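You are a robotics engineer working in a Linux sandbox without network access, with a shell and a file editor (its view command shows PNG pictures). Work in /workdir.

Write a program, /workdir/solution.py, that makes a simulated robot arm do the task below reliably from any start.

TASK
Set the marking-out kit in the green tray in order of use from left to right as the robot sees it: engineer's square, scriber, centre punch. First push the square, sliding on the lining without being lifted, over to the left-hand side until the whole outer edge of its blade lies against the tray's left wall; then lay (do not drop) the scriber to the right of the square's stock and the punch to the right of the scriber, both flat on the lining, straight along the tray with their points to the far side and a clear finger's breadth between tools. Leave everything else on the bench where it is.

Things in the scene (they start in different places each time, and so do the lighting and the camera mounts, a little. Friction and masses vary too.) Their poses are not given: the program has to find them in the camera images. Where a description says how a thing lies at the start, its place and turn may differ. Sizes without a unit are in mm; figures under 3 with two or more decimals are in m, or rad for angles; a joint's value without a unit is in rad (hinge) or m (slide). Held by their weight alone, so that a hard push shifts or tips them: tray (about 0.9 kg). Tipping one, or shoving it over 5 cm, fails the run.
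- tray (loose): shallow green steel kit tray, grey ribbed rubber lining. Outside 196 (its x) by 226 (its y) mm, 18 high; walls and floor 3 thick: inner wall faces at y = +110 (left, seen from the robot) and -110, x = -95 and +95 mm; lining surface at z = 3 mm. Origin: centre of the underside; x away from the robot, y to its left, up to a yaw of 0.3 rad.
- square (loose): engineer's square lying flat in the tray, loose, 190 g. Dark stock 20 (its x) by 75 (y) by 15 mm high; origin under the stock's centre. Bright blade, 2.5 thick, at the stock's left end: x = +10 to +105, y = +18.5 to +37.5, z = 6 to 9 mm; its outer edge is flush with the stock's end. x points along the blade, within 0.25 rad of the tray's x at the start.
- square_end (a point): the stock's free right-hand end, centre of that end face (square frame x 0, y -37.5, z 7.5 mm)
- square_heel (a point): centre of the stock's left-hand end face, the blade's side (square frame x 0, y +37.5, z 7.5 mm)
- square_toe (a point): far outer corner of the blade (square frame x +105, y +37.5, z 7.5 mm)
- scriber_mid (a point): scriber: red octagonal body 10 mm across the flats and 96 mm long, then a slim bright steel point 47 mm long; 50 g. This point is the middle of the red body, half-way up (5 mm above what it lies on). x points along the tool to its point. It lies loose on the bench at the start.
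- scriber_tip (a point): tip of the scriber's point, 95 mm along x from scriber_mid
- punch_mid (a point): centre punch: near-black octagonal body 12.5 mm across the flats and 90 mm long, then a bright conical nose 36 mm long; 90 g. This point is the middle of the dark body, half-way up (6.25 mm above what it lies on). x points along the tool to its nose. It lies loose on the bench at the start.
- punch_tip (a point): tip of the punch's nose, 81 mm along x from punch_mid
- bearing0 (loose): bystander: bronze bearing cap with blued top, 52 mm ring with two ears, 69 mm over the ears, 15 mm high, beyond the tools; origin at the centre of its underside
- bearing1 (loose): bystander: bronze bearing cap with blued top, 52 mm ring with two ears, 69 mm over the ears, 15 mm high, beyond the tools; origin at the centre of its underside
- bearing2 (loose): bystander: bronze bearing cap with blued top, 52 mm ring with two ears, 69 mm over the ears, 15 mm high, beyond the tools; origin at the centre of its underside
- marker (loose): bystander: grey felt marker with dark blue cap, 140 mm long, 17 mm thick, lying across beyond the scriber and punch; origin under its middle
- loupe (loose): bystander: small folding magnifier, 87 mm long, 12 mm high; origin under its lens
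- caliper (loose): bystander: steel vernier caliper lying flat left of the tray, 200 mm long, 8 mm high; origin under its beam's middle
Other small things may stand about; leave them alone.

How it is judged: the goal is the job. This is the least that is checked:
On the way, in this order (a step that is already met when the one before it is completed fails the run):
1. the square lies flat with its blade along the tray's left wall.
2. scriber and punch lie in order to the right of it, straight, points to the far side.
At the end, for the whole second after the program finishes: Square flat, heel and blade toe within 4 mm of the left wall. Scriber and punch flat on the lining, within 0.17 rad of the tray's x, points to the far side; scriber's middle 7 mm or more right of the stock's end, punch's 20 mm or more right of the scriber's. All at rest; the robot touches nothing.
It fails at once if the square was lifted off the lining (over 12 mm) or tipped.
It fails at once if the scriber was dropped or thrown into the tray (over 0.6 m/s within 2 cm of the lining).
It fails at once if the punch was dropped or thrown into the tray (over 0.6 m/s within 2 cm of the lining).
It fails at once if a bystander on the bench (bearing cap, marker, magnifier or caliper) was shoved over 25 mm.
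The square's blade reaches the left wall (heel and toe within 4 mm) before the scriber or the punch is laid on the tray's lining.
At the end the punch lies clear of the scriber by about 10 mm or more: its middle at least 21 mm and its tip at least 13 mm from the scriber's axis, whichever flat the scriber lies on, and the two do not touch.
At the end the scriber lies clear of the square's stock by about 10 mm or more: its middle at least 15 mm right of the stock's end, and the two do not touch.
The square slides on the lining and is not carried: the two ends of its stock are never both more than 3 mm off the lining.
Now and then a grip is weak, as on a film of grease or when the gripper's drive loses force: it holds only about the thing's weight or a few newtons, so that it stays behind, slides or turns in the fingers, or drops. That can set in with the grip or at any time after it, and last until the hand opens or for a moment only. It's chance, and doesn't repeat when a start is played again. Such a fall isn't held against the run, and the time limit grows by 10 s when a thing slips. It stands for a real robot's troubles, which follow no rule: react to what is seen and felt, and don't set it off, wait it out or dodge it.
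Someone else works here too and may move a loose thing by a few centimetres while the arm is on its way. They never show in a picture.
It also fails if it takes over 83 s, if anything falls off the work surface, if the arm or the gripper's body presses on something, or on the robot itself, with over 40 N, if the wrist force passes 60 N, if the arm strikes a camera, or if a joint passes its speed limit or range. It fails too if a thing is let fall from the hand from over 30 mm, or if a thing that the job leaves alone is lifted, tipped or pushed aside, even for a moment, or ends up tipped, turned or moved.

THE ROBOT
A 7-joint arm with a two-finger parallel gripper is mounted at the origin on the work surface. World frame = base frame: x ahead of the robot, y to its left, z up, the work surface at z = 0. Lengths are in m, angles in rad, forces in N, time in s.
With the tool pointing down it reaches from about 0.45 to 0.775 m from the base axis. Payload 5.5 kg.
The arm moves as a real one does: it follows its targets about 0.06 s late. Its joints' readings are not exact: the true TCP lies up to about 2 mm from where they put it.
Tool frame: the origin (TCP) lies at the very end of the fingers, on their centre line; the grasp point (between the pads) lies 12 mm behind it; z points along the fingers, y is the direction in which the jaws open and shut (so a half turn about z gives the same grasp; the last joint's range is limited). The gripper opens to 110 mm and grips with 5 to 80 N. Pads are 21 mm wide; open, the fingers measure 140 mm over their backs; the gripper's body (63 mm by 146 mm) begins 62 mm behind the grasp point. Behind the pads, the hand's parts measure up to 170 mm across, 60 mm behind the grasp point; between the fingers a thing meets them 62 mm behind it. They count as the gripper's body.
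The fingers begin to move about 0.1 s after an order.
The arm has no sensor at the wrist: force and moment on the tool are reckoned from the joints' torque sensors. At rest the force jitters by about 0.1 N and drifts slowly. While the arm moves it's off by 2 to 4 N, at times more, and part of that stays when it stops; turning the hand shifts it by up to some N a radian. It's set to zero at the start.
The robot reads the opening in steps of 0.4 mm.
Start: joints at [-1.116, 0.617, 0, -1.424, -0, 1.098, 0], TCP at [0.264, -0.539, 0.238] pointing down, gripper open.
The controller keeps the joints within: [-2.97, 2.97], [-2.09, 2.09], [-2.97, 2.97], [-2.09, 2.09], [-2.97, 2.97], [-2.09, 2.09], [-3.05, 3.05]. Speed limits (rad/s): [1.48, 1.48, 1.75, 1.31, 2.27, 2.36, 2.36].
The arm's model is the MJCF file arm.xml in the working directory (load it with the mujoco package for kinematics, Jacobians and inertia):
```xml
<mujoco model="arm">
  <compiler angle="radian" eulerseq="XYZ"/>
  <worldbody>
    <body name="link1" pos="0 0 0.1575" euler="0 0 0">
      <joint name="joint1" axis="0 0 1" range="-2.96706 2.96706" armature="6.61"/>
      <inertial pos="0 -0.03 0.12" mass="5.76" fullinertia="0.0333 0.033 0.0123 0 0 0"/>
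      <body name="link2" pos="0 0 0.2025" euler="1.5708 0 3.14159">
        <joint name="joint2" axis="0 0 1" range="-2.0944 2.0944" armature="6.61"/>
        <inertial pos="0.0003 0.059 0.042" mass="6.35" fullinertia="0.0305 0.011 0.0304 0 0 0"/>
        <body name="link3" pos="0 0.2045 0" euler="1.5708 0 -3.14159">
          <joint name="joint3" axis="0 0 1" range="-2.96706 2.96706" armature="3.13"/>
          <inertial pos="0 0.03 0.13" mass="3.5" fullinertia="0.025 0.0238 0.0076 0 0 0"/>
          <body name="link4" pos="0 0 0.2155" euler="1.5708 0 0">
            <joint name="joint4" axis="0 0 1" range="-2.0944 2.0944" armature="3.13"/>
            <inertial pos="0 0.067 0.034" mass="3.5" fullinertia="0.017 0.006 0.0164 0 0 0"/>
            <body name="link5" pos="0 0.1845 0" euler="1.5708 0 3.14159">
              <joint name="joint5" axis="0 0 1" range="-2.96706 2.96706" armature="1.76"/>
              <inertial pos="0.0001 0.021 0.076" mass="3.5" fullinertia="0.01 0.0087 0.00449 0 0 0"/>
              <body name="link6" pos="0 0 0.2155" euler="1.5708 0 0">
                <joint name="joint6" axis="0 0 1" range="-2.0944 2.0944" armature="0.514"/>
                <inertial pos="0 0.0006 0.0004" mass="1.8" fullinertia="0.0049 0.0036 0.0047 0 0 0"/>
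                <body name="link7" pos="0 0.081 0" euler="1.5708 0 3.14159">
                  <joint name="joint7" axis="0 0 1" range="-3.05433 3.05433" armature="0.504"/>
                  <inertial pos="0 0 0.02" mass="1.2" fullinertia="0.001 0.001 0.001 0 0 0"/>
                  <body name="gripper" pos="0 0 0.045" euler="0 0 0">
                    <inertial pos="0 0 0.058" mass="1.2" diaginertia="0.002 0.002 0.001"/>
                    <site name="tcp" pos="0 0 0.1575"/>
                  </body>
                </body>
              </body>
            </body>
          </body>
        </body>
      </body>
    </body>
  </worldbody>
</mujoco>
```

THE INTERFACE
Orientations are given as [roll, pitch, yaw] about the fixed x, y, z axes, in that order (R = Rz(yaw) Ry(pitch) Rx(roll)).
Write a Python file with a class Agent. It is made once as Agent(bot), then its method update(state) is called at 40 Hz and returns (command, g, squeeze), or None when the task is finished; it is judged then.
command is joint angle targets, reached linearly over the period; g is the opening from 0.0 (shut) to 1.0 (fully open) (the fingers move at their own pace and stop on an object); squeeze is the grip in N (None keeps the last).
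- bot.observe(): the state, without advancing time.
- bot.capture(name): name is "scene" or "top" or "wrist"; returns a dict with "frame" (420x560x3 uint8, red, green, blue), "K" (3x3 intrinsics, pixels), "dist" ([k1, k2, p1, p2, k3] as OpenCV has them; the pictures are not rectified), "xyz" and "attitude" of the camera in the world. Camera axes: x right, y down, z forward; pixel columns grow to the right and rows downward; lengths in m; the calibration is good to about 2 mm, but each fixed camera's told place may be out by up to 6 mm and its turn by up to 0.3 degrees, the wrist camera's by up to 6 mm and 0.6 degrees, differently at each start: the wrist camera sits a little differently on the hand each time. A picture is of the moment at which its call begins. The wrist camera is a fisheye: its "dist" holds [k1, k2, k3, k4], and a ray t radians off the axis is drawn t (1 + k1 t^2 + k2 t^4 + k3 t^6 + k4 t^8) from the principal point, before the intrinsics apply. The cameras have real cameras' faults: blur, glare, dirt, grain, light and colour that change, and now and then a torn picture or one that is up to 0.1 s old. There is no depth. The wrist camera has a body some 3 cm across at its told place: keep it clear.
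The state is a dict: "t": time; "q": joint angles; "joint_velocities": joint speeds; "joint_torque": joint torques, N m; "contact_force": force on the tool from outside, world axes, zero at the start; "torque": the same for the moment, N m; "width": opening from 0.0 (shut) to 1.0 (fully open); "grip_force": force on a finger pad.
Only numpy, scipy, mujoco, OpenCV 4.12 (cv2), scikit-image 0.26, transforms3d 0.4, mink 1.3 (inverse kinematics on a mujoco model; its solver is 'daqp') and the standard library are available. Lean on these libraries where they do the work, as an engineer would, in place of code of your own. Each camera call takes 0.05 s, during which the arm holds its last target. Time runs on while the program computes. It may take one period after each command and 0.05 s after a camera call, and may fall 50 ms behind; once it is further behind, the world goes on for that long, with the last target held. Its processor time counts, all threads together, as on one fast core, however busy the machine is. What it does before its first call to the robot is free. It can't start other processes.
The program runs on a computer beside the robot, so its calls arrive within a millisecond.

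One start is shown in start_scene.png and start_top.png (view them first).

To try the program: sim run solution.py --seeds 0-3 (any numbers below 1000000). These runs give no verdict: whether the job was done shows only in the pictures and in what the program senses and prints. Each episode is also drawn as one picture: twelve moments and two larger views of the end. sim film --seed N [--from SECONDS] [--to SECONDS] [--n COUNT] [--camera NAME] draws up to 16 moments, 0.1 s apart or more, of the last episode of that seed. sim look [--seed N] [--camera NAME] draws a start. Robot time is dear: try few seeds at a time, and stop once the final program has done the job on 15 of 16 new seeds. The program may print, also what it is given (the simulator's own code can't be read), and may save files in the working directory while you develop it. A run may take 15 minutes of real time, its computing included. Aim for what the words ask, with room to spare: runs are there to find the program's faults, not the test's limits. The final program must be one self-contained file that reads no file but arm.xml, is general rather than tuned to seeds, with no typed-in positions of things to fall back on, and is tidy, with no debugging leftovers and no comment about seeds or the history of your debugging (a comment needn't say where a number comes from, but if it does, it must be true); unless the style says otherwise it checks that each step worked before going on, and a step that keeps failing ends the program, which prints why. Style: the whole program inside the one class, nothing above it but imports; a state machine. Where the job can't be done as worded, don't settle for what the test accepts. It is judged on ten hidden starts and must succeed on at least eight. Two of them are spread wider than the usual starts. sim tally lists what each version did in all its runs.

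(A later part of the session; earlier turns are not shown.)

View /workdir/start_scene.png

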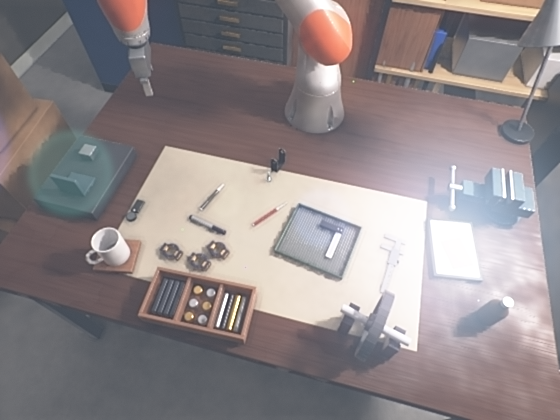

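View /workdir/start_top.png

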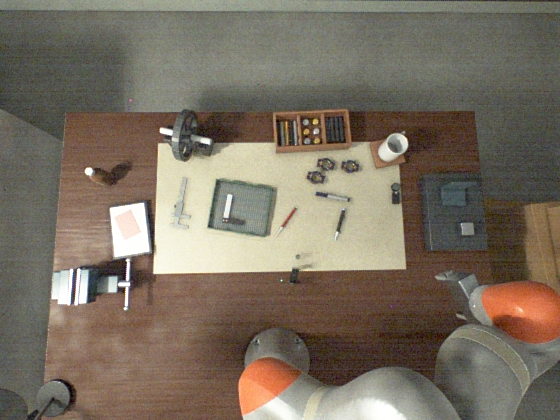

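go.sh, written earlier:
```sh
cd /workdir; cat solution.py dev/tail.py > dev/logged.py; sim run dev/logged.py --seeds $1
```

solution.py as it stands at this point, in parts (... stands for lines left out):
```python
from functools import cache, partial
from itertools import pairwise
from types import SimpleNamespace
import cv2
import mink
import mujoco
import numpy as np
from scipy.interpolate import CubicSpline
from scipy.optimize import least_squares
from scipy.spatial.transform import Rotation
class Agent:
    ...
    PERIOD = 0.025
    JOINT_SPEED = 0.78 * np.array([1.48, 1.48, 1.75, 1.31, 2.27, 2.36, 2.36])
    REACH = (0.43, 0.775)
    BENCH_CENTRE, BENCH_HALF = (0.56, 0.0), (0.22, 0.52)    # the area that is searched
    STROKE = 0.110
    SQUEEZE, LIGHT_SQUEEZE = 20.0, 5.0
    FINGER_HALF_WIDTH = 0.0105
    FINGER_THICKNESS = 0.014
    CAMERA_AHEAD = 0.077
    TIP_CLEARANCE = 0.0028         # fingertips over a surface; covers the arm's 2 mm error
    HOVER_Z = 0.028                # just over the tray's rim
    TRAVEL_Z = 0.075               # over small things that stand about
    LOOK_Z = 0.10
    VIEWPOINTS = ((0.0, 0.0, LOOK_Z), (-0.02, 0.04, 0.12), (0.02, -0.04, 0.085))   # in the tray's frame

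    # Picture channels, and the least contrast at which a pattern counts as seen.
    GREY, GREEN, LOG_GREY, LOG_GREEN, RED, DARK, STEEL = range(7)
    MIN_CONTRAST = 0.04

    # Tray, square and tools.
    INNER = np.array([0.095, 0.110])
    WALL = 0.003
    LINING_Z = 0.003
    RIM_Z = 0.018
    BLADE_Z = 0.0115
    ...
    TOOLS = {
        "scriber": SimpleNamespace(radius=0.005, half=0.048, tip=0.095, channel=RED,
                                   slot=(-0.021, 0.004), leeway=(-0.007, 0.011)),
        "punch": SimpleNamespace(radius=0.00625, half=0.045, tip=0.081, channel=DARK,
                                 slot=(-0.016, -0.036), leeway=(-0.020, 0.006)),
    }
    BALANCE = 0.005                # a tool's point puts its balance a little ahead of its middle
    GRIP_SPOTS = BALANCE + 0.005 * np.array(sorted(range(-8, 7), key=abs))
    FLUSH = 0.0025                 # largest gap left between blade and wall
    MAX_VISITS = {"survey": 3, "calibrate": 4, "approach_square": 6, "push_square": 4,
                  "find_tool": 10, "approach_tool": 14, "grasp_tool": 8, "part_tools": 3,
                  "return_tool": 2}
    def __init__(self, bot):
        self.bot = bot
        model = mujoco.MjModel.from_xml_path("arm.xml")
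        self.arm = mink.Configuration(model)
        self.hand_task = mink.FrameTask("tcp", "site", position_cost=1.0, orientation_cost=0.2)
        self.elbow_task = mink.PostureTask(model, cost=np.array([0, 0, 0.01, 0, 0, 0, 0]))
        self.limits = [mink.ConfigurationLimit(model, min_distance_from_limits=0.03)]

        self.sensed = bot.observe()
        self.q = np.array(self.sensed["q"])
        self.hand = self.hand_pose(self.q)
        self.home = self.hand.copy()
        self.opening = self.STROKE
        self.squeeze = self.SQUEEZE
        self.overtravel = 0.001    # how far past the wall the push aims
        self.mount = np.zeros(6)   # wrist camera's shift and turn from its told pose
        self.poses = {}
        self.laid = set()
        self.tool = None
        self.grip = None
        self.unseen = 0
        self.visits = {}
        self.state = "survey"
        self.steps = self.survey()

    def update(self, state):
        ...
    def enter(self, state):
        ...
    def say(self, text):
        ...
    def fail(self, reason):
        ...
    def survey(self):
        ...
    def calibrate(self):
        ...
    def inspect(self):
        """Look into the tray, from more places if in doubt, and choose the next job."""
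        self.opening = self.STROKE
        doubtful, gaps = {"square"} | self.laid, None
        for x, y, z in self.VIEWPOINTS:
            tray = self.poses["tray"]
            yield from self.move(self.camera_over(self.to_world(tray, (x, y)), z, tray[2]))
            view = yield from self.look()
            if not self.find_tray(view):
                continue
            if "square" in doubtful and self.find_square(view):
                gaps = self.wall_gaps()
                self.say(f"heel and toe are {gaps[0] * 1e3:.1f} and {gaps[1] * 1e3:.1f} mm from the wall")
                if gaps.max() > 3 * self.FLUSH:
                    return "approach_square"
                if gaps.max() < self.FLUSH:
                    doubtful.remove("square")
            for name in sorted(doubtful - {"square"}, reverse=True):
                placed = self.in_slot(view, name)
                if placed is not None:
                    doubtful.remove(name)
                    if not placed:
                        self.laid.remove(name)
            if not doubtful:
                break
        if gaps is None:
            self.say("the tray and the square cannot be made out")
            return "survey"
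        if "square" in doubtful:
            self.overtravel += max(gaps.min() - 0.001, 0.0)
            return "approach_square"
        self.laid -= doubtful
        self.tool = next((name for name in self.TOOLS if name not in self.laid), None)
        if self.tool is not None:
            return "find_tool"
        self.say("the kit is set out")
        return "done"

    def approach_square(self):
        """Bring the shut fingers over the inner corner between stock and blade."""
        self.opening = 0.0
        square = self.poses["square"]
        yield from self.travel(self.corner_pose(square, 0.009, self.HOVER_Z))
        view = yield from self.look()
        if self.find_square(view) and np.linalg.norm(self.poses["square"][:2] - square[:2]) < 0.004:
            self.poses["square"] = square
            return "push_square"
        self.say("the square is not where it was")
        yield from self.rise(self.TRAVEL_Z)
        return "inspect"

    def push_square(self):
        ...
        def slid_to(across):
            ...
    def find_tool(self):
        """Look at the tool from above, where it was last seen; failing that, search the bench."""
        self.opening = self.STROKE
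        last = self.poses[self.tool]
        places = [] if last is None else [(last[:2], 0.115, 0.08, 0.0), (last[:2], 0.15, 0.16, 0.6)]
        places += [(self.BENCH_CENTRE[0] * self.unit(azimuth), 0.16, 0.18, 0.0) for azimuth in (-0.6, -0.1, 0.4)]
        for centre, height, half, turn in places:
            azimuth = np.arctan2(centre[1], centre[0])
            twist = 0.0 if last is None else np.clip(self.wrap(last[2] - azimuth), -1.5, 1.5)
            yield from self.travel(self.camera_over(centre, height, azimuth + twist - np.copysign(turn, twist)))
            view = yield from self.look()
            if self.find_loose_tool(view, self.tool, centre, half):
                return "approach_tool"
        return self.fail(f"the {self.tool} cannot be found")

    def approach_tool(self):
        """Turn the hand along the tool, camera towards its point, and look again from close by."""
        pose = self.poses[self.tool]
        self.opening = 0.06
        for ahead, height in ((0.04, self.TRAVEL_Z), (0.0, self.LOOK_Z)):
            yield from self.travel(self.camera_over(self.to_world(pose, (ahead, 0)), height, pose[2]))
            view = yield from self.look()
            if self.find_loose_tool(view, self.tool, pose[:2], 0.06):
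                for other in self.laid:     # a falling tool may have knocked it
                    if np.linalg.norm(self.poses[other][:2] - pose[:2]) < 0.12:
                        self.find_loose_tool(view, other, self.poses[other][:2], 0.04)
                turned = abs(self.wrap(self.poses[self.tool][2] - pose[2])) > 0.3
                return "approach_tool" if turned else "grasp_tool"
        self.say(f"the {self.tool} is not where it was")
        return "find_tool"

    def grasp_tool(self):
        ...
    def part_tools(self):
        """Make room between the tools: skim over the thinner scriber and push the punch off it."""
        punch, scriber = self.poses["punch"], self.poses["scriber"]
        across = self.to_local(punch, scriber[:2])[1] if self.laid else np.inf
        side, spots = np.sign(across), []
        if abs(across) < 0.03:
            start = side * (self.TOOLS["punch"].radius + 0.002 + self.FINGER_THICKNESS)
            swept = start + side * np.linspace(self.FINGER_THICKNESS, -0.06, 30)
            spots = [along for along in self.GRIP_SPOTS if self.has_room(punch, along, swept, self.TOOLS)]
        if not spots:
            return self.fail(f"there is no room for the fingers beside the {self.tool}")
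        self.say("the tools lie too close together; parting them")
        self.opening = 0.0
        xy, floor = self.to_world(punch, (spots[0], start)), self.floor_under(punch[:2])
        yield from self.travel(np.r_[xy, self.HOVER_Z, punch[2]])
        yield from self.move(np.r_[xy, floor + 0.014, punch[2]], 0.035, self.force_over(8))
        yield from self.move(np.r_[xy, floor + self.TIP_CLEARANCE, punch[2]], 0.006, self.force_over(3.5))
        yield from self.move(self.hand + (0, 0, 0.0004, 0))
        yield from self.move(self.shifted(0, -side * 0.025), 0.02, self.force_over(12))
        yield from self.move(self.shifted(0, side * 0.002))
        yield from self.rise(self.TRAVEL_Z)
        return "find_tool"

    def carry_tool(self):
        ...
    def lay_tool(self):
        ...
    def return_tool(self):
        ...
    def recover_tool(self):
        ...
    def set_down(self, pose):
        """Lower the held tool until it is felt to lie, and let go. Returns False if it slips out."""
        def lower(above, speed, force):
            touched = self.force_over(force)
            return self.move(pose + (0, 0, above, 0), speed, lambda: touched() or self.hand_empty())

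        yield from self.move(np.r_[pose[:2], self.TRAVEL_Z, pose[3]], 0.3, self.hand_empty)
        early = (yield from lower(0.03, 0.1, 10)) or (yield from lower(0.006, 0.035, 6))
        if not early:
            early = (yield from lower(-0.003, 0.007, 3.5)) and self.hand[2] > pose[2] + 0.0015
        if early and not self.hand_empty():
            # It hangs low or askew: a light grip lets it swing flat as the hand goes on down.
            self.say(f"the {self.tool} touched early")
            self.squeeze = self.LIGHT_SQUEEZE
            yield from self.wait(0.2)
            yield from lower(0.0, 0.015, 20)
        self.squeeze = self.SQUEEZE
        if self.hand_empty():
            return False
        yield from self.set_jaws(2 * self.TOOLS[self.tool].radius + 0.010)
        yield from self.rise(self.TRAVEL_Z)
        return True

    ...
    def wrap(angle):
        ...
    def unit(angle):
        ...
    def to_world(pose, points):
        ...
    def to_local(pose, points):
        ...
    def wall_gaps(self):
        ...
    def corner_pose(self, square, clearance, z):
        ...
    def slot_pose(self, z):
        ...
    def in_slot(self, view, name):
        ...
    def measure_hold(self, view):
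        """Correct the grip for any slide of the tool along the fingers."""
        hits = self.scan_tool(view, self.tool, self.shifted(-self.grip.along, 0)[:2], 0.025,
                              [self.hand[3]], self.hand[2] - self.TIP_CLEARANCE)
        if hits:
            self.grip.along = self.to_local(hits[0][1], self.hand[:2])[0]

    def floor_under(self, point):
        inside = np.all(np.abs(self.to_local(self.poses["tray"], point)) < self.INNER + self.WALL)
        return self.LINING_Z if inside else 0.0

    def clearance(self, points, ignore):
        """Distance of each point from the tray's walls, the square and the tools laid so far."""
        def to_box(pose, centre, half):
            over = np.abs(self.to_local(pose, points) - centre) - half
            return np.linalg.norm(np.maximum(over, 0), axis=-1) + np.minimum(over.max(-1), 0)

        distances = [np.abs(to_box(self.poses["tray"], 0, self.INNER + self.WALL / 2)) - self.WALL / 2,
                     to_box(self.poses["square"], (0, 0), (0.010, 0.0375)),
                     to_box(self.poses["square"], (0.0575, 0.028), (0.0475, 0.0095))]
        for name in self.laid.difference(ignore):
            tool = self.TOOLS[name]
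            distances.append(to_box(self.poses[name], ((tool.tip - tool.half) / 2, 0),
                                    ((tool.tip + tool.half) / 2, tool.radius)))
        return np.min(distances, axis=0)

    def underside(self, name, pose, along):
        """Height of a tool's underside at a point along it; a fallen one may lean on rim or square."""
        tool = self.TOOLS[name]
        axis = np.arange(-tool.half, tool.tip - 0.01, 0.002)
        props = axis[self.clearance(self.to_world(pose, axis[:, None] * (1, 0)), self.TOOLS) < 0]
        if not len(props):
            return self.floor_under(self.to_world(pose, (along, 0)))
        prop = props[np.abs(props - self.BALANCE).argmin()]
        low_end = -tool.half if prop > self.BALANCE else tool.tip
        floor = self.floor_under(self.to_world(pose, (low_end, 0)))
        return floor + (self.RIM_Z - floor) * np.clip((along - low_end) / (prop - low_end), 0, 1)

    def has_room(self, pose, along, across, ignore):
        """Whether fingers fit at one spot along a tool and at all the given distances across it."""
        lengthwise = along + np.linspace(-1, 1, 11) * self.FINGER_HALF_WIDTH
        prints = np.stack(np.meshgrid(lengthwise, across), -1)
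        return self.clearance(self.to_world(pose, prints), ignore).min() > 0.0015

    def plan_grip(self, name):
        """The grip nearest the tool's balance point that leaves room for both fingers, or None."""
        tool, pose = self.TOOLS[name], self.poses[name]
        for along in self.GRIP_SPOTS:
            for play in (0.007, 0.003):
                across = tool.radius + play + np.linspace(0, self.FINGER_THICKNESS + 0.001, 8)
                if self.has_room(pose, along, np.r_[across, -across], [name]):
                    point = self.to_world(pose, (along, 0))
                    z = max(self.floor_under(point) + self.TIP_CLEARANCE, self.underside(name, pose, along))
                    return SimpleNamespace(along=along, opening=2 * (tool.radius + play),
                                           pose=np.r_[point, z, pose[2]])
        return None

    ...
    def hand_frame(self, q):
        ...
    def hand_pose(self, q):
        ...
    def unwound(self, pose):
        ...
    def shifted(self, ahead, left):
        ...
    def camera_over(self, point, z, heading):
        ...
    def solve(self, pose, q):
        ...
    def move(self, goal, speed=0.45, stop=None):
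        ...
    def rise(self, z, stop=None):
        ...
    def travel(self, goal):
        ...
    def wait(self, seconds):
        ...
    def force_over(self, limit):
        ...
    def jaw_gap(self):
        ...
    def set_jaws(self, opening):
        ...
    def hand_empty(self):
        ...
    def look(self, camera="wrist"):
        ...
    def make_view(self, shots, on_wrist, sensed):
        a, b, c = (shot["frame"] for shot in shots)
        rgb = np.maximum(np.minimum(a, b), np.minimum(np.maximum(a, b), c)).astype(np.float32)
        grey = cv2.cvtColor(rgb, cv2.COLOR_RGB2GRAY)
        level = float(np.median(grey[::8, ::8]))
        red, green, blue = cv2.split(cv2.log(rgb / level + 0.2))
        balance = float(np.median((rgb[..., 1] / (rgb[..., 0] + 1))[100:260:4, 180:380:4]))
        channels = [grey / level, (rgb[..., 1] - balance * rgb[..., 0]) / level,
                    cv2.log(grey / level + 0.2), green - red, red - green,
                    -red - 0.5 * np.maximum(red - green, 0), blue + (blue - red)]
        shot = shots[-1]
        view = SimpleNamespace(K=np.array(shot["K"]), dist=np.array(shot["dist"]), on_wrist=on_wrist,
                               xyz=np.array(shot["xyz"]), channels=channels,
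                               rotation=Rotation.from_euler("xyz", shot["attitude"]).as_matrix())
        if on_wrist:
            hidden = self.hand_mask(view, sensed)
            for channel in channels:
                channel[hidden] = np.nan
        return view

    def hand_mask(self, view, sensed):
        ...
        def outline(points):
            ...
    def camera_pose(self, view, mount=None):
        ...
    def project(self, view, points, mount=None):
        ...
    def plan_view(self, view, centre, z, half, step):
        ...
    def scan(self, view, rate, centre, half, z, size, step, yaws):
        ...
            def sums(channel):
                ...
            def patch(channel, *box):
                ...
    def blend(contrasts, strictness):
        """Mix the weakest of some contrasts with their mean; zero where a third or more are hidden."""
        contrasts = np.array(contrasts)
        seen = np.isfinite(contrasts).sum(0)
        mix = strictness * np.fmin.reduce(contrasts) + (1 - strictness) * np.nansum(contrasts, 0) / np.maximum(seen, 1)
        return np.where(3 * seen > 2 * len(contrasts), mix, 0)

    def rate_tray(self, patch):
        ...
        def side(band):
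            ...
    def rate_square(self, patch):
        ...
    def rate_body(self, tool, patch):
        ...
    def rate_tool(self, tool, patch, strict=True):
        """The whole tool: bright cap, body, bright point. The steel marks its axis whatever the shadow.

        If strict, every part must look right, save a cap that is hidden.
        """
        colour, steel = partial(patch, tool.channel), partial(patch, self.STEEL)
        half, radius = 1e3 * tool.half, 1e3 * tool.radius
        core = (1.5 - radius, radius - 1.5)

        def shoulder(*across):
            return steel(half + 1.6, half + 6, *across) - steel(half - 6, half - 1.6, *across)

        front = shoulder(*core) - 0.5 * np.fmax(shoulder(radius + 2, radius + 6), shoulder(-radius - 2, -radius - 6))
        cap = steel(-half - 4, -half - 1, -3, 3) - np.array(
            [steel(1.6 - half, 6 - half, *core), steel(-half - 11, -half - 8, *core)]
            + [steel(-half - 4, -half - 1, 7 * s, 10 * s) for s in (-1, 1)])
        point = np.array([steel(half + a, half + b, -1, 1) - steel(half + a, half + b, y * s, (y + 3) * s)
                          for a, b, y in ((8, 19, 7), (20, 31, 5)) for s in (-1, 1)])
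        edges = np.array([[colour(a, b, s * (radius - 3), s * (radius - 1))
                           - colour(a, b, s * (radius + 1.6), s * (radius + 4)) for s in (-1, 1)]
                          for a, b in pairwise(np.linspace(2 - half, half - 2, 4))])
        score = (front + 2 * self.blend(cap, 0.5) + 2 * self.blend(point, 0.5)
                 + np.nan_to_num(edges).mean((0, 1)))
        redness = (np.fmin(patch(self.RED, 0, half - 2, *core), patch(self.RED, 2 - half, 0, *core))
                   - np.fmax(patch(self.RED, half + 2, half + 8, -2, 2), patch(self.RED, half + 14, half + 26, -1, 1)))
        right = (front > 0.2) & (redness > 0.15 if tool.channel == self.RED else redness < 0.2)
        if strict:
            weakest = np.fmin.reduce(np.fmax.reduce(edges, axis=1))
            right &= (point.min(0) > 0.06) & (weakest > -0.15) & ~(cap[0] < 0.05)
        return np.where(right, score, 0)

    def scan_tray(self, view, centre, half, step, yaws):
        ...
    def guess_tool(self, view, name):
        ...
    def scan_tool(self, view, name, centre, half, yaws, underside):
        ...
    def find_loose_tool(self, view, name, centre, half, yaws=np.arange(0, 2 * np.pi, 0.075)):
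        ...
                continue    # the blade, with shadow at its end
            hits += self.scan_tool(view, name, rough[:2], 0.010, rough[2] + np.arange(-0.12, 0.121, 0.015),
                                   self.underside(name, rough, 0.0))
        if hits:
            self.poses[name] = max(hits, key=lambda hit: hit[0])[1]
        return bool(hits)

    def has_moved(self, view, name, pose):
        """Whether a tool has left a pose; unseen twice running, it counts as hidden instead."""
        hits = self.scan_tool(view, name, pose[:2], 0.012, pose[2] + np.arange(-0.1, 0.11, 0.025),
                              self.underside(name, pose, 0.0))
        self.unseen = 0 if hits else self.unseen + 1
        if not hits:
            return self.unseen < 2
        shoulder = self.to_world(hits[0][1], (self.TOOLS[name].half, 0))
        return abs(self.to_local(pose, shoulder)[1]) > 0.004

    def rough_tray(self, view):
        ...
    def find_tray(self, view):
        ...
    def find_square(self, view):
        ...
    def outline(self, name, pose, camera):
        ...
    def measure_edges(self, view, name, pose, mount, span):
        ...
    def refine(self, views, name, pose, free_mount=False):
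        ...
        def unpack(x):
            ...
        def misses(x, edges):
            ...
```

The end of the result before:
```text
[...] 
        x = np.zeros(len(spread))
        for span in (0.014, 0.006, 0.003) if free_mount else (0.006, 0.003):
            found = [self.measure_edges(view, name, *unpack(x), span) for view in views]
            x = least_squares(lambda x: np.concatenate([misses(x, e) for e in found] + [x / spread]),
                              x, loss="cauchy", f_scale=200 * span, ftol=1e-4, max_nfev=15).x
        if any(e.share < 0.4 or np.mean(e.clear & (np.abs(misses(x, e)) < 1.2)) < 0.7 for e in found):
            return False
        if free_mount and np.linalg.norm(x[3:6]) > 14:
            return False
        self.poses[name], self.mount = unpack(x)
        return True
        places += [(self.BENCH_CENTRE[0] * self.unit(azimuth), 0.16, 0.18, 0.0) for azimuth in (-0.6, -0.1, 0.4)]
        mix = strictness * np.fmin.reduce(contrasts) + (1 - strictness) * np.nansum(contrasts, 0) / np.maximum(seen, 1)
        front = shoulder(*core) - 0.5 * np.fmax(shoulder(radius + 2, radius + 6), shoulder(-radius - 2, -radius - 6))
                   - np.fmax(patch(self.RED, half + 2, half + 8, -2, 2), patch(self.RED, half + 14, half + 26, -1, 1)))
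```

```bash
cd /workdir; python - <<'E'
s=open('solution.py').read()
def rep(a,b):
    global s
    assert a in s,a
    s=s.replace(a,b)
rep("TRAVEL_Z = 0.075 ","TRAVEL_Z = 0.085 ")
rep("(0.02, -0.04, 0.085))   # in the tray's frame","(0.02, -0.04, 0.09))    # in the tray's frame")
rep('''            self.overtravel += max(gaps.min() - 0.001, 0.0)
''','''            if "push_square" in self.visits:
                self.overtravel += max(gaps.min() - 0.001, 0.0)
''')
rep("square[:2]) < 0.004:","square[:2]) < 0.007:")
rep('''        places += [(self.BENCH_CENTRE[0] * self.unit(azimuth), 0.16, 0.18, 0.0) for azimuth in (-0.6, -0.1, 0.4)]
''','''        places += [(self.BENCH_CENTRE[0] * self.unit(angle), 0.16, 0.18, 0.0) for angle in (-0.6, -0.1, 0.4)]
''')
rep('''            yield from self.travel(self.camera_over(centre, height, azimuth + twist - np.copysign(turn, twist)))
''','''            heading = azimuth + twist - np.copysign(turn, twist)
            yield from self.travel(self.camera_over(centre, height, heading))
''')
rep('''                for other in self.laid:     # a falling tool may have knocked it
                    if np.linalg.norm(self.poses[other][:2] - pose[:2]) < 0.12:
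                        self.find_loose_tool(view, other, self.poses[other][:2], 0.04)
''','''                self.neighbours = [name for name in self.TOOLS if self.is_neighbour(view, name)]
''')
rep('''    def has_moved(''','''    def is_neighbour(self, view, name):
        """Whether another tool lies near the one to be picked up; if so, its pose is renewed."""
        pose = self.poses[name]
        if name == self.tool or pose is None or np.linalg.norm(pose[:2] - self.poses[self.tool][:2]) > 0.1:
            return False
        return self.find_loose_tool(view, name, pose[:2], 0.04) or name in self.laid

    def has_moved(''')
rep("        self.grip = None\n","        self.neighbours = []\n        self.grip = None\n")
rep("[1] if self.laid else np.inf","[1] if self.neighbours else np.inf")
rep("self.has_room(punch, along, swept, self.TOOLS)","self.has_room(punch, along, swept)")
rep("def clearance(self, points, ignore)","def clearance(self, points, tools=())")
rep("the square and the tools laid so far","the square and the named tools")
rep("self.laid.difference(ignore)","tools")
rep("(1, 0)), self.TOOLS) < 0]","(1, 0))) < 0]")
rep("across, ignore):","across, tools=()):");rep("prints), ignore)","prints), tools)")
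rep("np.r_[across, -across], [name])","np.r_[across, -across], self.neighbours)")
rep("(0.007, 0.003)","(0.0055, 0.003)")
rep("shoulder)[1]) > 0.004","shoulder)[1]) > 0.0035")
rep("pose=np.r_[point, z, pose[2]])","pose=np.r_[point, z, pose[2]], level=False)")
rep('''        """Correct the grip for any slide of the tool along the fingers."""''','''        """Note whether the tool is seen level in the fingers, and any slide along them."""''')
rep('''        if hits:
            self.grip.along =''','''        self.grip.level = bool(hits)
        if hits:
            self.grip.along =''')
rep('''        early = (yield from lower(0.03, 0.1, 10)) or (yield from lower(0.006, 0.035, 6))
''','''        early = yield from lower(0.03, 0.1 if self.grip.level else 0.035, 10)
        if not early:
            early = yield from lower(0.006, 0.035, 6)
''')
rep('''        mix = strictness * np.fmin.reduce(contrasts) + (1 - strictness) * np.nansum(contrasts, 0) / np.maximum(seen, 1)
''','''        mean = np.nansum(contrasts, 0) / np.maximum(seen, 1)
        mix = strictness * np.fmin.reduce(contrasts) + (1 - strictness) * mean
''')
rep('''        front = shoulder(*core) - 0.5 * np.fmax(shoulder(radius + 2, radius + 6), shoulder(-radius - 2, -radius - 6))
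''','''        beside = np.fmax(shoulder(radius + 2, radius + 6), shoulder(-radius - 2, -radius - 6))
        front = shoulder(*core) - 0.5 * beside
''')
rep('''        redness = (np.fmin(patch(self.RED, 0, half - 2, *core), patch(self.RED, 2 - half, 0, *core))
                   - np.fmax(patch(self.RED, half + 2, half + 8, -2, 2), patch(self.RED, half + 14, half + 26, -1, 1)))
''','''        redness = (np.fmin(red(0, half - 2, *core), red(2 - half, 0, *core))
                   - np.fmax(red(half + 2, half + 8, -2, 2), red(half + 14, half + 26, -1, 1)))
''')
rep("colour, steel = partial(patch, tool.channel), partial(patch, self.STEEL)","colour, steel, red = (partial(patch, channel) for channel in (tool.channel, self.STEEL, self.RED))")
rep('''        channels = [grey / level,''','''        # In the order of the channel names. STEEL is high for things both bright and not yellow.
        channels = [grey / level,''')
open('solution.py','w').write(s)
E
sed -n 312,668p solution.py; bash dev/go.sh 105,113,121,133
```

```text
        for back, height in ((0.0, self.TRAVEL_Z), (0.03, self.LOOK_Z), (0.06, self.LOOK_Z)):
            goal = self.slot_pose(height)
            goal[:2] -= back * self.unit(goal[3])
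            if (yield from self.move(goal, 0.3, self.hand_empty)):
                return "recover_tool"
            view = yield from self.look()
            if self.hand_empty():
                return "recover_tool"
            if self.find_tray(view):
                if self.find_square(view) and self.wall_gaps().max() > 3 * self.FLUSH:
                    break
                self.measure_hold(view)
                return "lay_tool"
        return "return_tool"

    def lay_tool(self):
        if not (yield from self.set_down(self.slot_pose(self.LINING_Z + self.TIP_CLEARANCE))):
            return "recover_tool"
        self.laid.add(self.tool)
        return "inspect"

    def return_tool(self):
        self.say(f"the tray is not ready; putting the {self.tool} back")
        return "inspect" if (yield from self.set_down(self.grip.pose)) else "recover_tool"

    def recover_tool(self):
        """The tool has left the fingers: it is to be looked for under the hand."""
        self.say(f"the {self.tool} slipped out of the fingers")
        self.poses[self.tool] = self.hand[[0, 1, 3]]
        yield from self.rise(self.TRAVEL_Z)
        return "find_tool"

    def set_down(self, pose):
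        """Lower the held tool until it is felt to lie, and let go. Returns False if it slips out."""
        def lower(above, speed, force):
            touched = self.force_over(force)
            return self.move(pose + (0, 0, above, 0), speed, lambda: touched() or self.hand_empty())

        yield from self.move(np.r_[pose[:2], self.TRAVEL_Z, pose[3]], 0.3, self.hand_empty)
        early = yield from lower(0.03, 0.1 if self.grip.level else 0.035, 10)
        if not early:
            early = yield from lower(0.006, 0.035, 6)
        if not early:
            early = (yield from lower(-0.003, 0.007, 3.5)) and self.hand[2] > pose[2] + 0.0015
        if early and not self.hand_empty():
            # It hangs low or askew: a light grip lets it swing flat as the hand goes on down.
            self.say(f"the {self.tool} touched early")
            self.squeeze = self.LIGHT_SQUEEZE
            yield from self.wait(0.2)
            yield from lower(0.0, 0.015, 20)
        self.squeeze = self.SQUEEZE
        if self.hand_empty():
            return False
        yield from self.set_jaws(2 * self.TOOLS[self.tool].radius + 0.010)
        yield from self.rise(self.TRAVEL_Z)
        return True

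    # ------------------------------------------------------------------ task geometry

    @staticmethod
    def wrap(angle):
        return (angle + np.pi) % (2 * np.pi) - np.pi

    @staticmethod
    def unit(angle):
        return np.array([np.cos(angle), np.sin(angle)])

    @staticmethod
    def to_world(pose, points):
        c, s = np.cos(pose[2]), np.sin(pose[2])
        return np.asarray(points) @ np.array([[c, s], [-s, c]]) + pose[:2]

    @staticmethod
    def to_local(pose, points):
        c, s = np.cos(pose[2]), np.sin(pose[2])
        return (np.asarray(points) - pose[:2]) @ np.array([[c, -s], [s, c]])

    def wall_gaps(self):
        """Distances of the square's heel and toe from the left wall."""
        ends = self.to_world(self.poses["square"], [(0, 0.0375), (0.105, 0.0375)])
        return self.INNER[1] - self.to_local(self.poses["tray"], ends)[:, 1]

    def corner_pose(self, square, clearance, z):
        """Hand pose with the shut fingers in the square's inner corner."""
        corner = (0.010 + self.FINGER_HALF_WIDTH + clearance, 0.0185 - self.FINGER_THICKNESS - clearance)
        return np.r_[self.to_world(square, corner), z, square[2]]

    def slot_pose(self, z):
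        """Hand pose that puts the held tool over its place in the tray."""
        tray, (x, y) = self.poses["tray"], self.TOOLS[self.tool].slot
        return np.r_[self.to_world(tray, (x + self.grip.along, y)), z, tray[2]]

    def in_slot(self, view, name):
        """Whether a tool lies straight in its place; None if it is not seen near there."""
        tray, tool = self.poses["tray"], self.TOOLS[name]
        self.poses[name] = np.r_[self.to_world(tray, tool.slot), tray[2]]
        turns = tray[2] + np.arange(-0.3, 0.31, 0.05)
        if not self.find_loose_tool(view, name, self.poses[name][:2], 0.03, turns):
            self.say(f"the {name} is not seen in its place")
            return None
        dx, dy = self.to_local(tray, self.poses[name][:2]) - tool.slot
        turn = self.wrap(self.poses[name][2] - tray[2])
        self.say(f"the {name} is off its place by {dx * 1e3:.0f}, {dy * 1e3:.0f} mm and {turn:.2f} rad")
        return abs(dx) < 0.018 and tool.leeway[0] < dy < tool.leeway[1] and abs(turn) < 0.09

    def measure_hold(self, view):
        """Note whether the tool is seen level in the fingers, and any slide along them."""
        hits = self.scan_tool(view, self.tool, self.shifted(-self.grip.along, 0)[:2], 0.025,
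                              [self.hand[3]], self.hand[2] - self.TIP_CLEARANCE)
        self.grip.level = bool(hits)
        if hits:
            self.grip.along = self.to_local(hits[0][1], self.hand[:2])[0]

    def floor_under(self, point):
        inside = np.all(np.abs(self.to_local(self.poses["tray"], point)) < self.INNER + self.WALL)
        return self.LINING_Z if inside else 0.0

    def clearance(self, points, tools=()):
        """Distance of each point from the tray's walls, the square and the named tools."""
        def to_box(pose, centre, half):
            over = np.abs(self.to_local(pose, points) - centre) - half
            return np.linalg.norm(np.maximum(over, 0), axis=-1) + np.minimum(over.max(-1), 0)

        distances = [np.abs(to_box(self.poses["tray"], 0, self.INNER + self.WALL / 2)) - self.WALL / 2,
                     to_box(self.poses["square"], (0, 0), (0.010, 0.0375)),
                     to_box(self.poses["square"], (0.0575, 0.028), (0.0475, 0.0095))]
        for name in tools:
            tool = self.TOOLS[name]
            distances.append(to_box(self.poses[name], ((tool.tip - tool.half) / 2, 0),
                                    ((tool.tip + tool.half) / 2, tool.radius)))
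        return np.min(distances, axis=0)

    def underside(self, name, pose, along):
        """Height of a tool's underside at a point along it; a fallen one may lean on rim or square."""
        tool = self.TOOLS[name]
        axis = np.arange(-tool.half, tool.tip - 0.01, 0.002)
        props = axis[self.clearance(self.to_world(pose, axis[:, None] * (1, 0))) < 0]
        if not len(props):
            return self.floor_under(self.to_world(pose, (along, 0)))
        prop = props[np.abs(props - self.BALANCE).argmin()]
        low_end = -tool.half if prop > self.BALANCE else tool.tip
        floor = self.floor_under(self.to_world(pose, (low_end, 0)))
        return floor + (self.RIM_Z - floor) * np.clip((along - low_end) / (prop - low_end), 0, 1)

    def has_room(self, pose, along, across, tools=()):
        """Whether fingers fit at one spot along a tool and at all the given distances across it."""
        lengthwise = along + np.linspace(-1, 1, 11) * self.FINGER_HALF_WIDTH
        prints = np.stack(np.meshgrid(lengthwise, across), -1)
        return self.clearance(self.to_world(pose, prints), tools).min() > 0.0015

    def plan_grip(self, name):
        """The grip nearest the tool's balance point that leaves room for both fingers, or None."""
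        tool, pose = self.TOOLS[name], self.poses[name]
        for along in self.GRIP_SPOTS:
            for play in (0.0055, 0.003):
                across = tool.radius + play + np.linspace(0, self.FINGER_THICKNESS + 0.001, 8)
                if self.has_room(pose, along, np.r_[across, -across], self.neighbours):
                    point = self.to_world(pose, (along, 0))
                    z = max(self.floor_under(point) + self.TIP_CLEARANCE, self.underside(name, pose, along))
                    return SimpleNamespace(along=along, opening=2 * (tool.radius + play),
                                           pose=np.r_[point, z, pose[2]], level=False)
        return None

    # ------------------------------------------------------------------ motion

    def hand_frame(self, q):
        self.arm.update(q)
        return self.arm.get_transform_frame_to_world("tcp", "site").as_matrix()

    def hand_pose(self, q):
        frame = self.hand_frame(q)
        return self.unwound(np.r_[frame[:3, 3], np.arctan2(-frame[1, 0], -frame[0, 0])])

    def unwound(self, pose):
        """The pose with its heading within half a turn of the arm's, as the last joint needs."""
        azimuth = np.arctan2(pose[1], pose[0])
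        return np.r_[pose[:3], azimuth + self.wrap(pose[3] - azimuth)]

    def shifted(self, ahead, left):
        return np.r_[self.to_world(self.hand[[0, 1, 3]], (ahead, left)), self.hand[2:]]

    def camera_over(self, point, z, heading):
        """Hand pose that puts the camera over a point, or as near as the arm reaches."""
        xy = point - self.CAMERA_AHEAD * self.unit(heading)
        radius = np.linalg.norm(xy)
        return np.r_[xy * np.clip(radius, *self.REACH) / radius, z, heading]

    def solve(self, pose, q):
        """Joint angles for a hand pose; the elbow swings out to spare the last joint's range."""
        c, s = self.unit(pose[3])
        rotation = mink.SO3.from_matrix(np.array([[-c, -s, 0], [-s, c, 0], [0, 0, -1.0]]))
        self.hand_task.set_target(mink.SE3.from_rotation_and_translation(rotation, pose[:3]))
        twist = (pose[3] - np.arctan2(pose[1], pose[0])) / np.pi
        self.elbow_task.set_target(np.array([0, 0, 0.4 * twist ** 3, 0, 0, 0, 0]))
        self.arm.update(q)
        for _ in range(8):
            step = mink.solve_ik(self.arm, [self.hand_task, self.elbow_task], 1.0, "daqp", 1e-7,
                                 limits=self.limits)
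            self.arm.integrate_inplace(step, 1.0)
            if np.abs(step).max() < 2e-3:
                break
        return self.arm.q.copy()

    def move(self, goal, speed=0.45, stop=None):
        """Move the hand along a straight line. Returns True if stop() ended the move."""
        start, goal = self.hand, self.unwound(np.asarray(goal, float))
        if abs(self.wrap(goal[3] - start[3])) < 0.3 and abs(goal[3] - np.arctan2(*goal[1::-1])) > 2.95:
            goal[3] = start[3] + self.wrap(goal[3] - start[3])
        length, turn = np.linalg.norm(goal[:3] - start[:3]), abs(goal[3] - start[3])
        if length < 2e-4 and turn < 2e-3:
            return False
        knots = np.linspace(0, 1, 3 + int(max(length / 0.04, turn / 0.25)))
        joints = [self.q]
        for u in knots[1:]:
            joints.append(self.solve(start + u * (goal - start), joints[-1]))
        path = CubicSpline(knots, joints)

        # Cruise as fast as the hand and joint limits allow, between two smooth ramps.
        slope = np.abs(path(np.linspace(0, 1, 40), 1)).max(0)
        cruise = max(length / speed, (slope / self.JOINT_SPEED).max(), 0.1)
        ramp = np.clip(0.1 + max(length, 0.15 * turn) / cruise, 0.1, 0.45)
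        cruise = max(cruise, ramp)
        times = np.arange(self.PERIOD / 2, cruise + ramp, self.PERIOD)
        rate = np.sin(np.pi / 2 * np.clip(np.minimum(times, cruise + ramp - times) / ramp, 0, 1)) ** 2
        progress = np.cumsum(rate) / rate.sum()
        for i, u in enumerate(progress):
            self.q, self.hand = path(u), start + u * (goal - start)
            yield
            if stop is not None and stop():
                # Brake if moving briskly in the clear; else fall back to where the arm has got to.
                step = u - progress[max(i - 1, 0)]
                tail = u + step * np.cumsum(np.linspace(1, 0, 8)) if speed > 0.15 else [u - 2.5 * step]
                for v in np.clip(tail, 0, 1):
                    self.q, self.hand = path(v), start + v * (goal - start)
                    yield
                return True
        return False

    def rise(self, z, stop=None):
        goal = np.r_[self.hand[:2], max(z, self.hand[2]), self.hand[3]]
        return (yield from self.move(goal, 0.2, stop))

    def travel(self, goal):
        """Go to a pose, keeping at travelling height unless it is close by."""
        goal = np.asarray(goal, float)
        if np.linalg.norm(goal[:2] - self.hand[:2]) > 0.01 or abs(self.wrap(goal[3] - self.hand[3])) > 0.3:
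            yield from self.rise(self.TRAVEL_Z)
            yield from self.move(np.r_[goal[:2], max(goal[2], self.TRAVEL_Z), goal[3]])
        yield from self.move(goal, 0.2)

    def wait(self, seconds):
        for _ in range(round(seconds / self.PERIOD)):
            yield

    def force_over(self, limit):
        """A test for the force on the hand having changed by more than limit from now."""
        rest = np.array(self.sensed["contact_force"])
        return lambda: np.linalg.norm(self.sensed["contact_force"] - rest) > limit

    def jaw_gap(self):
        return self.sensed["width"] * self.STROKE

    def set_jaws(self, opening):
        """Order an opening and wait until the fingers have come to rest."""
        self.opening = opening
        yield from self.wait(0.2)
        for _ in range(15):
            before = self.jaw_gap()
            yield from self.wait(0.1)
            if abs(self.jaw_gap() - before) < 0.0005:
                break

    def hand_empty(self):
        return self.jaw_gap() < 0.0015

    # ------------------------------------------------------------------ pictures

    def look(self, camera="wrist"):
        """The median of three pictures taken at rest, which rids them of tears and some grain."""
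        if camera == "wrist":
            yield from self.wait(0.225)
        shots = [self.bot.capture(camera) for _ in range(3)]
        yield
        return self.make_view(shots, camera == "wrist", self.sensed)

    def make_view(self, shots, on_wrist, sensed):
        a, b, c = (shot["frame"] for shot in shots)
        rgb = np.maximum(np.minimum(a, b), np.minimum(np.maximum(a, b), c)).astype(np.float32)
        grey = cv2.cvtColor(rgb, cv2.COLOR_RGB2GRAY)
        level = float(np.median(grey[::8, ::8]))
        red, green, blue = cv2.split(cv2.log(rgb / level + 0.2))
        balance = float(np.median((rgb[..., 1] / (rgb[..., 0] + 1))[100:260:4, 180:380:4]))
        # In the order of the channel names. STEEL is high for things both bright and not yellow.
        channels = [grey / level, (rgb[..., 1] - balance * rgb[..., 0]) / level,
                    cv2.log(grey / level + 0.2), green - red, red - green,
                    -red - 0.5 * np.maximum(red - green, 0), blue + (blue - red)]
        shot = shots[-1]
        view = SimpleNamespace(K=np.array(shot["K"]), dist=np.array(shot["dist"]), on_wrist=on_wrist,
                               xyz=np.array(shot["xyz"]), channels=channels,
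                               rotation=Rotation.from_euler("xyz", shot["attitude"]).as_matrix())
        if on_wrist:
            hidden = self.hand_mask(view, sensed)
            for channel in channels:
                channel[hidden] = np.nan
        return view

    def hand_mask(self, view, sensed):
        """Pixels that the fingers and the gripper's body hide."""
        frame = self.hand_frame(sensed["q"])
        mask = np.zeros(view.channels[0].shape, np.uint8)

        def outline(points):
            return self.project(view, np.array(points) @ frame[:3, :3].T + frame[:3, 3]).astype(np.int32)

        inner = sensed["width"] * self.STROKE / 2
        for side in (-1, 1):
            finger = [(x, side * (inner + y), z) for x in (-0.014, 0.014)
                      for y, z in ((-0.002, 0.001), (0.013, 0.001), (-0.002, -0.07), (0.019, -0.07))]
            cv2.fillConvexPoly(mask, cv2.convexHull(outline(finger)), 1)
        edge = outline([(-0.024, y, -0.074) for y in np.linspace(-0.09, 0.09, 13)])
        edge = edge[np.argsort(edge[:, 0])]
        cv2.fillPoly(mask, [np.vstack([edge, mask.shape[::-1], (0, len(mask))]).astype(np.int32)], 1)
        return mask > 0

    def camera_pose(self, view, mount=None):
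        if not view.on_wrist:
            return view.rotation, view.xyz
        mount = self.mount if mount is None else mount
        return view.rotation @ cv2.Rodrigues(mount[3:])[0], view.xyz + view.rotation @ mount[:3]

    def project(self, view, points, mount=None):
        """Pixels of world points in a wrist view."""
        rotation, origin = self.camera_pose(view, mount)
        rays = (points.reshape(-1, 1, 3) - origin) @ rotation
        pixels = cv2.fisheye.distortPoints(rays[..., :2] / np.maximum(rays[..., 2:], 1e-3), view.K, view.dist)
        return pixels.reshape(points.shape[:-1] + (2,)).astype(np.float32)

    def plan_view(self, view, centre, z, half, step):
        """A function that resamples a channel on the plane at height z; columns run along x."""
        rotation, origin = self.camera_pose(view)
        count = np.round(half / step).astype(int)
        corner = np.r_[centre - count * step, z]
        to_ray = rotation.T @ np.column_stack([(step, 0, 0), (0, step, 0), corner - origin])
        lens = cv2.fisheye if view.on_wrist else cv2
        maps = lens.initUndistortRectifyMap(view.K, view.dist, np.eye(3), np.linalg.inv(to_ray),
                                            tuple(int(n) for n in 2 * count + 1), cv2.CV_32FC1)
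        return cache(lambda channel: cv2.remap(view.channels[channel], *maps, cv2.INTER_LINEAR,
                                               borderValue=np.nan))

    # ------------------------------------------------------------------ finding things

    def scan(self, view, rate, centre, half, z, size, step, yaws):
        """Try a pattern on a grid of places and turns; returns (score, pose) pairs, best first.

        rate(patch) scores all places at once, patch(channel, x0, x1, y0, y1) being the mean over
        a box in the pattern's frame (mm, within size of its origin), or NaN where that is hidden.
        """
seed 105: ran (44.66 s, 1.18 s of it while the program computed)
  peaks (forces smoothed over 0.04 s; joint_speed as a share of its limit): {'wrist_N': 9.11, 'joint_speed': 0.78}; upsets: ['scriber was moved 29 mm at 1.4 s']
  printed:
    TAG 6121
       mount [-2.6  1.   0.8  0.6  1.6  0.2]
      6.0 s  heel and toe are 109.3 and 106.7 mm from the wall
     13.7 s  heel and toe are 1.1 and 0.8 mm from the wall
       hold 2.35 4.0 0.005
     27.8 s  heel and toe are 1.1 and 0.8 mm from the wall
     27.8 s  the scriber is off its place by 0, -1 mm and 0.00 rad
       hold 1.96 4.0 0.005
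     43.2 s  heel and toe are 1.0 and 0.9 mm from the wall
     43.2 s  the scriber is off its place by -0, -1 mm and 0.00 rad
     43.2 s  the punch is off its place by 0, -1 mm and 0.02 rad
     43.2 s  the kit is set out
     calibrate@0.2 inspect@5.3 approach_square@6.0 push_square@7.9 inspect@12.4 find_tool@13.7 approach_tool@15.6 grasp_tool@17.0 carry_tool@20.2 lay_tool@22.8 inspect@26.6 find_tool@27.8 approach_tool@30.0 grasp_tool@31.6 carry_tool@34.9 lay_tool@38.1 inspect@41.9 done@43.2
seed 113: ran (44.15 s, 1.38 s of it while the program computed)
  peaks (forces smoothed over 0.04 s; joint_speed as a share of its limit): {'wrist_N': 10.19, 'joint_speed': 0.78}
  printed:
    TAG 7791
       mount [  3.4   4.5   1.4  -0.9 -11.6   0.3]
      5.7 s  heel and toe are 33.6 and 50.6 mm from the wall
     12.5 s  heel and toe are 1.2 and 1.1 mm from the wall
       hold 2.68 5.0 0.005
     26.1 s  heel and toe are 1.3 and 1.0 mm from the wall
     26.1 s  the scriber is off its place by 1, 0 mm and 0.00 rad
       hold 2.35 5.0 0.005
     42.7 s  heel and toe are 1.1 and 1.2 mm from the wall
     42.7 s  the scriber is off its place by 1, -0 mm and 0.00 rad
     42.7 s  the punch is off its place by 1, 0 mm and 0.00 rad
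     42.7 s  the kit is set out
     calibrate@0.2 inspect@5.0 approach_square@5.7 push_square@7.6 inspect@11.2 find_tool@12.5 approach_tool@14.1 grasp_tool@15.6 carry_tool@18.8 lay_tool@21.1 inspect@24.8 find_tool@26.1 approach_tool@28.7 grasp_tool@31.3 carry_tool@34.6 lay_tool@37.6 inspect@41.4 done@42.7
seed 121: ran (42.58 s, 1.21 s of it while the program computed)
  peaks (forces smoothed over 0.04 s; joint_speed as a share of its limit): {'wrist_N': 14.82, 'joint_speed': 0.78}; upsets: ['scriber was moved 15 mm at 1.1 s']
  printed:
    TAG 5402
       mount [-1.6  3.1  2.8  0.3  0.6  3.7]
      5.5 s  heel and toe are 52.3 and 57.9 mm from the wall
     12.5 s  heel and toe are 1.3 and 0.9 mm from the wall
       hold 2.61 5.0 0.005
     27.2 s  heel and toe are 1.2 and 1.1 mm from the wall
     27.2 s  the scriber is off its place by -0, 0 mm and 0.00 rad
       hold 2.26 4.0 0.005
     41.1 s  heel and toe are 1.2 and 1.1 mm from the wall
     41.1 s  the scriber is off its place by 0, 0 mm and 0.00 rad
     41.1 s  the punch is off its place by 1, 0 mm and 0.00 rad
     41.1 s  the kit is set out
     calibrate@0.2 inspect@4.9 approach_square@5.5 push_square@7.4 inspect@11.2 find_tool@12.5 approach_tool@14.5 grasp_tool@16.0 carry_tool@19.1 lay_tool@22.1 inspect@25.9 find_tool@27.2 approach_tool@29.1 grasp_tool@31.1 carry_tool@33.9 lay_tool@36.0 inspect@39.9 done@41.1
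seed 133: ran (45.97 s, 1.24 s of it while the program computed)
  peaks (forces smoothed over 0.04 s; joint_speed as a share of its limit): {'wrist_N': 10.41, 'joint_speed': 0.78}; upsets: ['scriber was moved 21 mm at 1.3 s']
  printed:
    TAG 0618
       mount [ 2.   2.3  3.  -6.5  0.3 -0.1]
      5.7 s  heel and toe are 25.5 and 5.8 mm from the wall
     12.3 s  heel and toe are 1.0 and 0.9 mm from the wall
       hold 2.73 5.0 0.005
     28.9 s  heel and toe are 1.0 and 0.7 mm from the wall
     28.9 s  the scriber is off its place by 1, 0 mm and 0.00 rad
       hold 2.30 5.0 0.005
     44.5 s  heel and toe are 1.0 and 0.7 mm from the wall
     44.5 s  the scriber is off its place by 1, 0 mm and 0.00 rad
     44.5 s  the punch is off its place by -0, 0 mm and 0.00 rad
     44.5 s  the kit is set out
     calibrate@0.2 inspect@5.0 approach_square@5.7 push_square@7.6 inspect@11.0 find_tool@12.3 approach_tool@14.0 grasp_tool@17.6 carry_tool@20.7 lay_tool@23.8 inspect@27.7 find_tool@28.9 approach_tool@30.6 grasp_tool@33.3 carry_tool@36.5 lay_tool@39.4 inspect@43.2 done@44.5
seed 105 drawn, picture: /workdir/pics/film_40_105.png
seed 113 drawn, picture: /workdir/pics/film_40_113.png
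seed 121 drawn, picture: /workdir/pics/film_40_121.png
seed 133 drawn, picture: /workdir/pics/film_40_133.png
4 run
```

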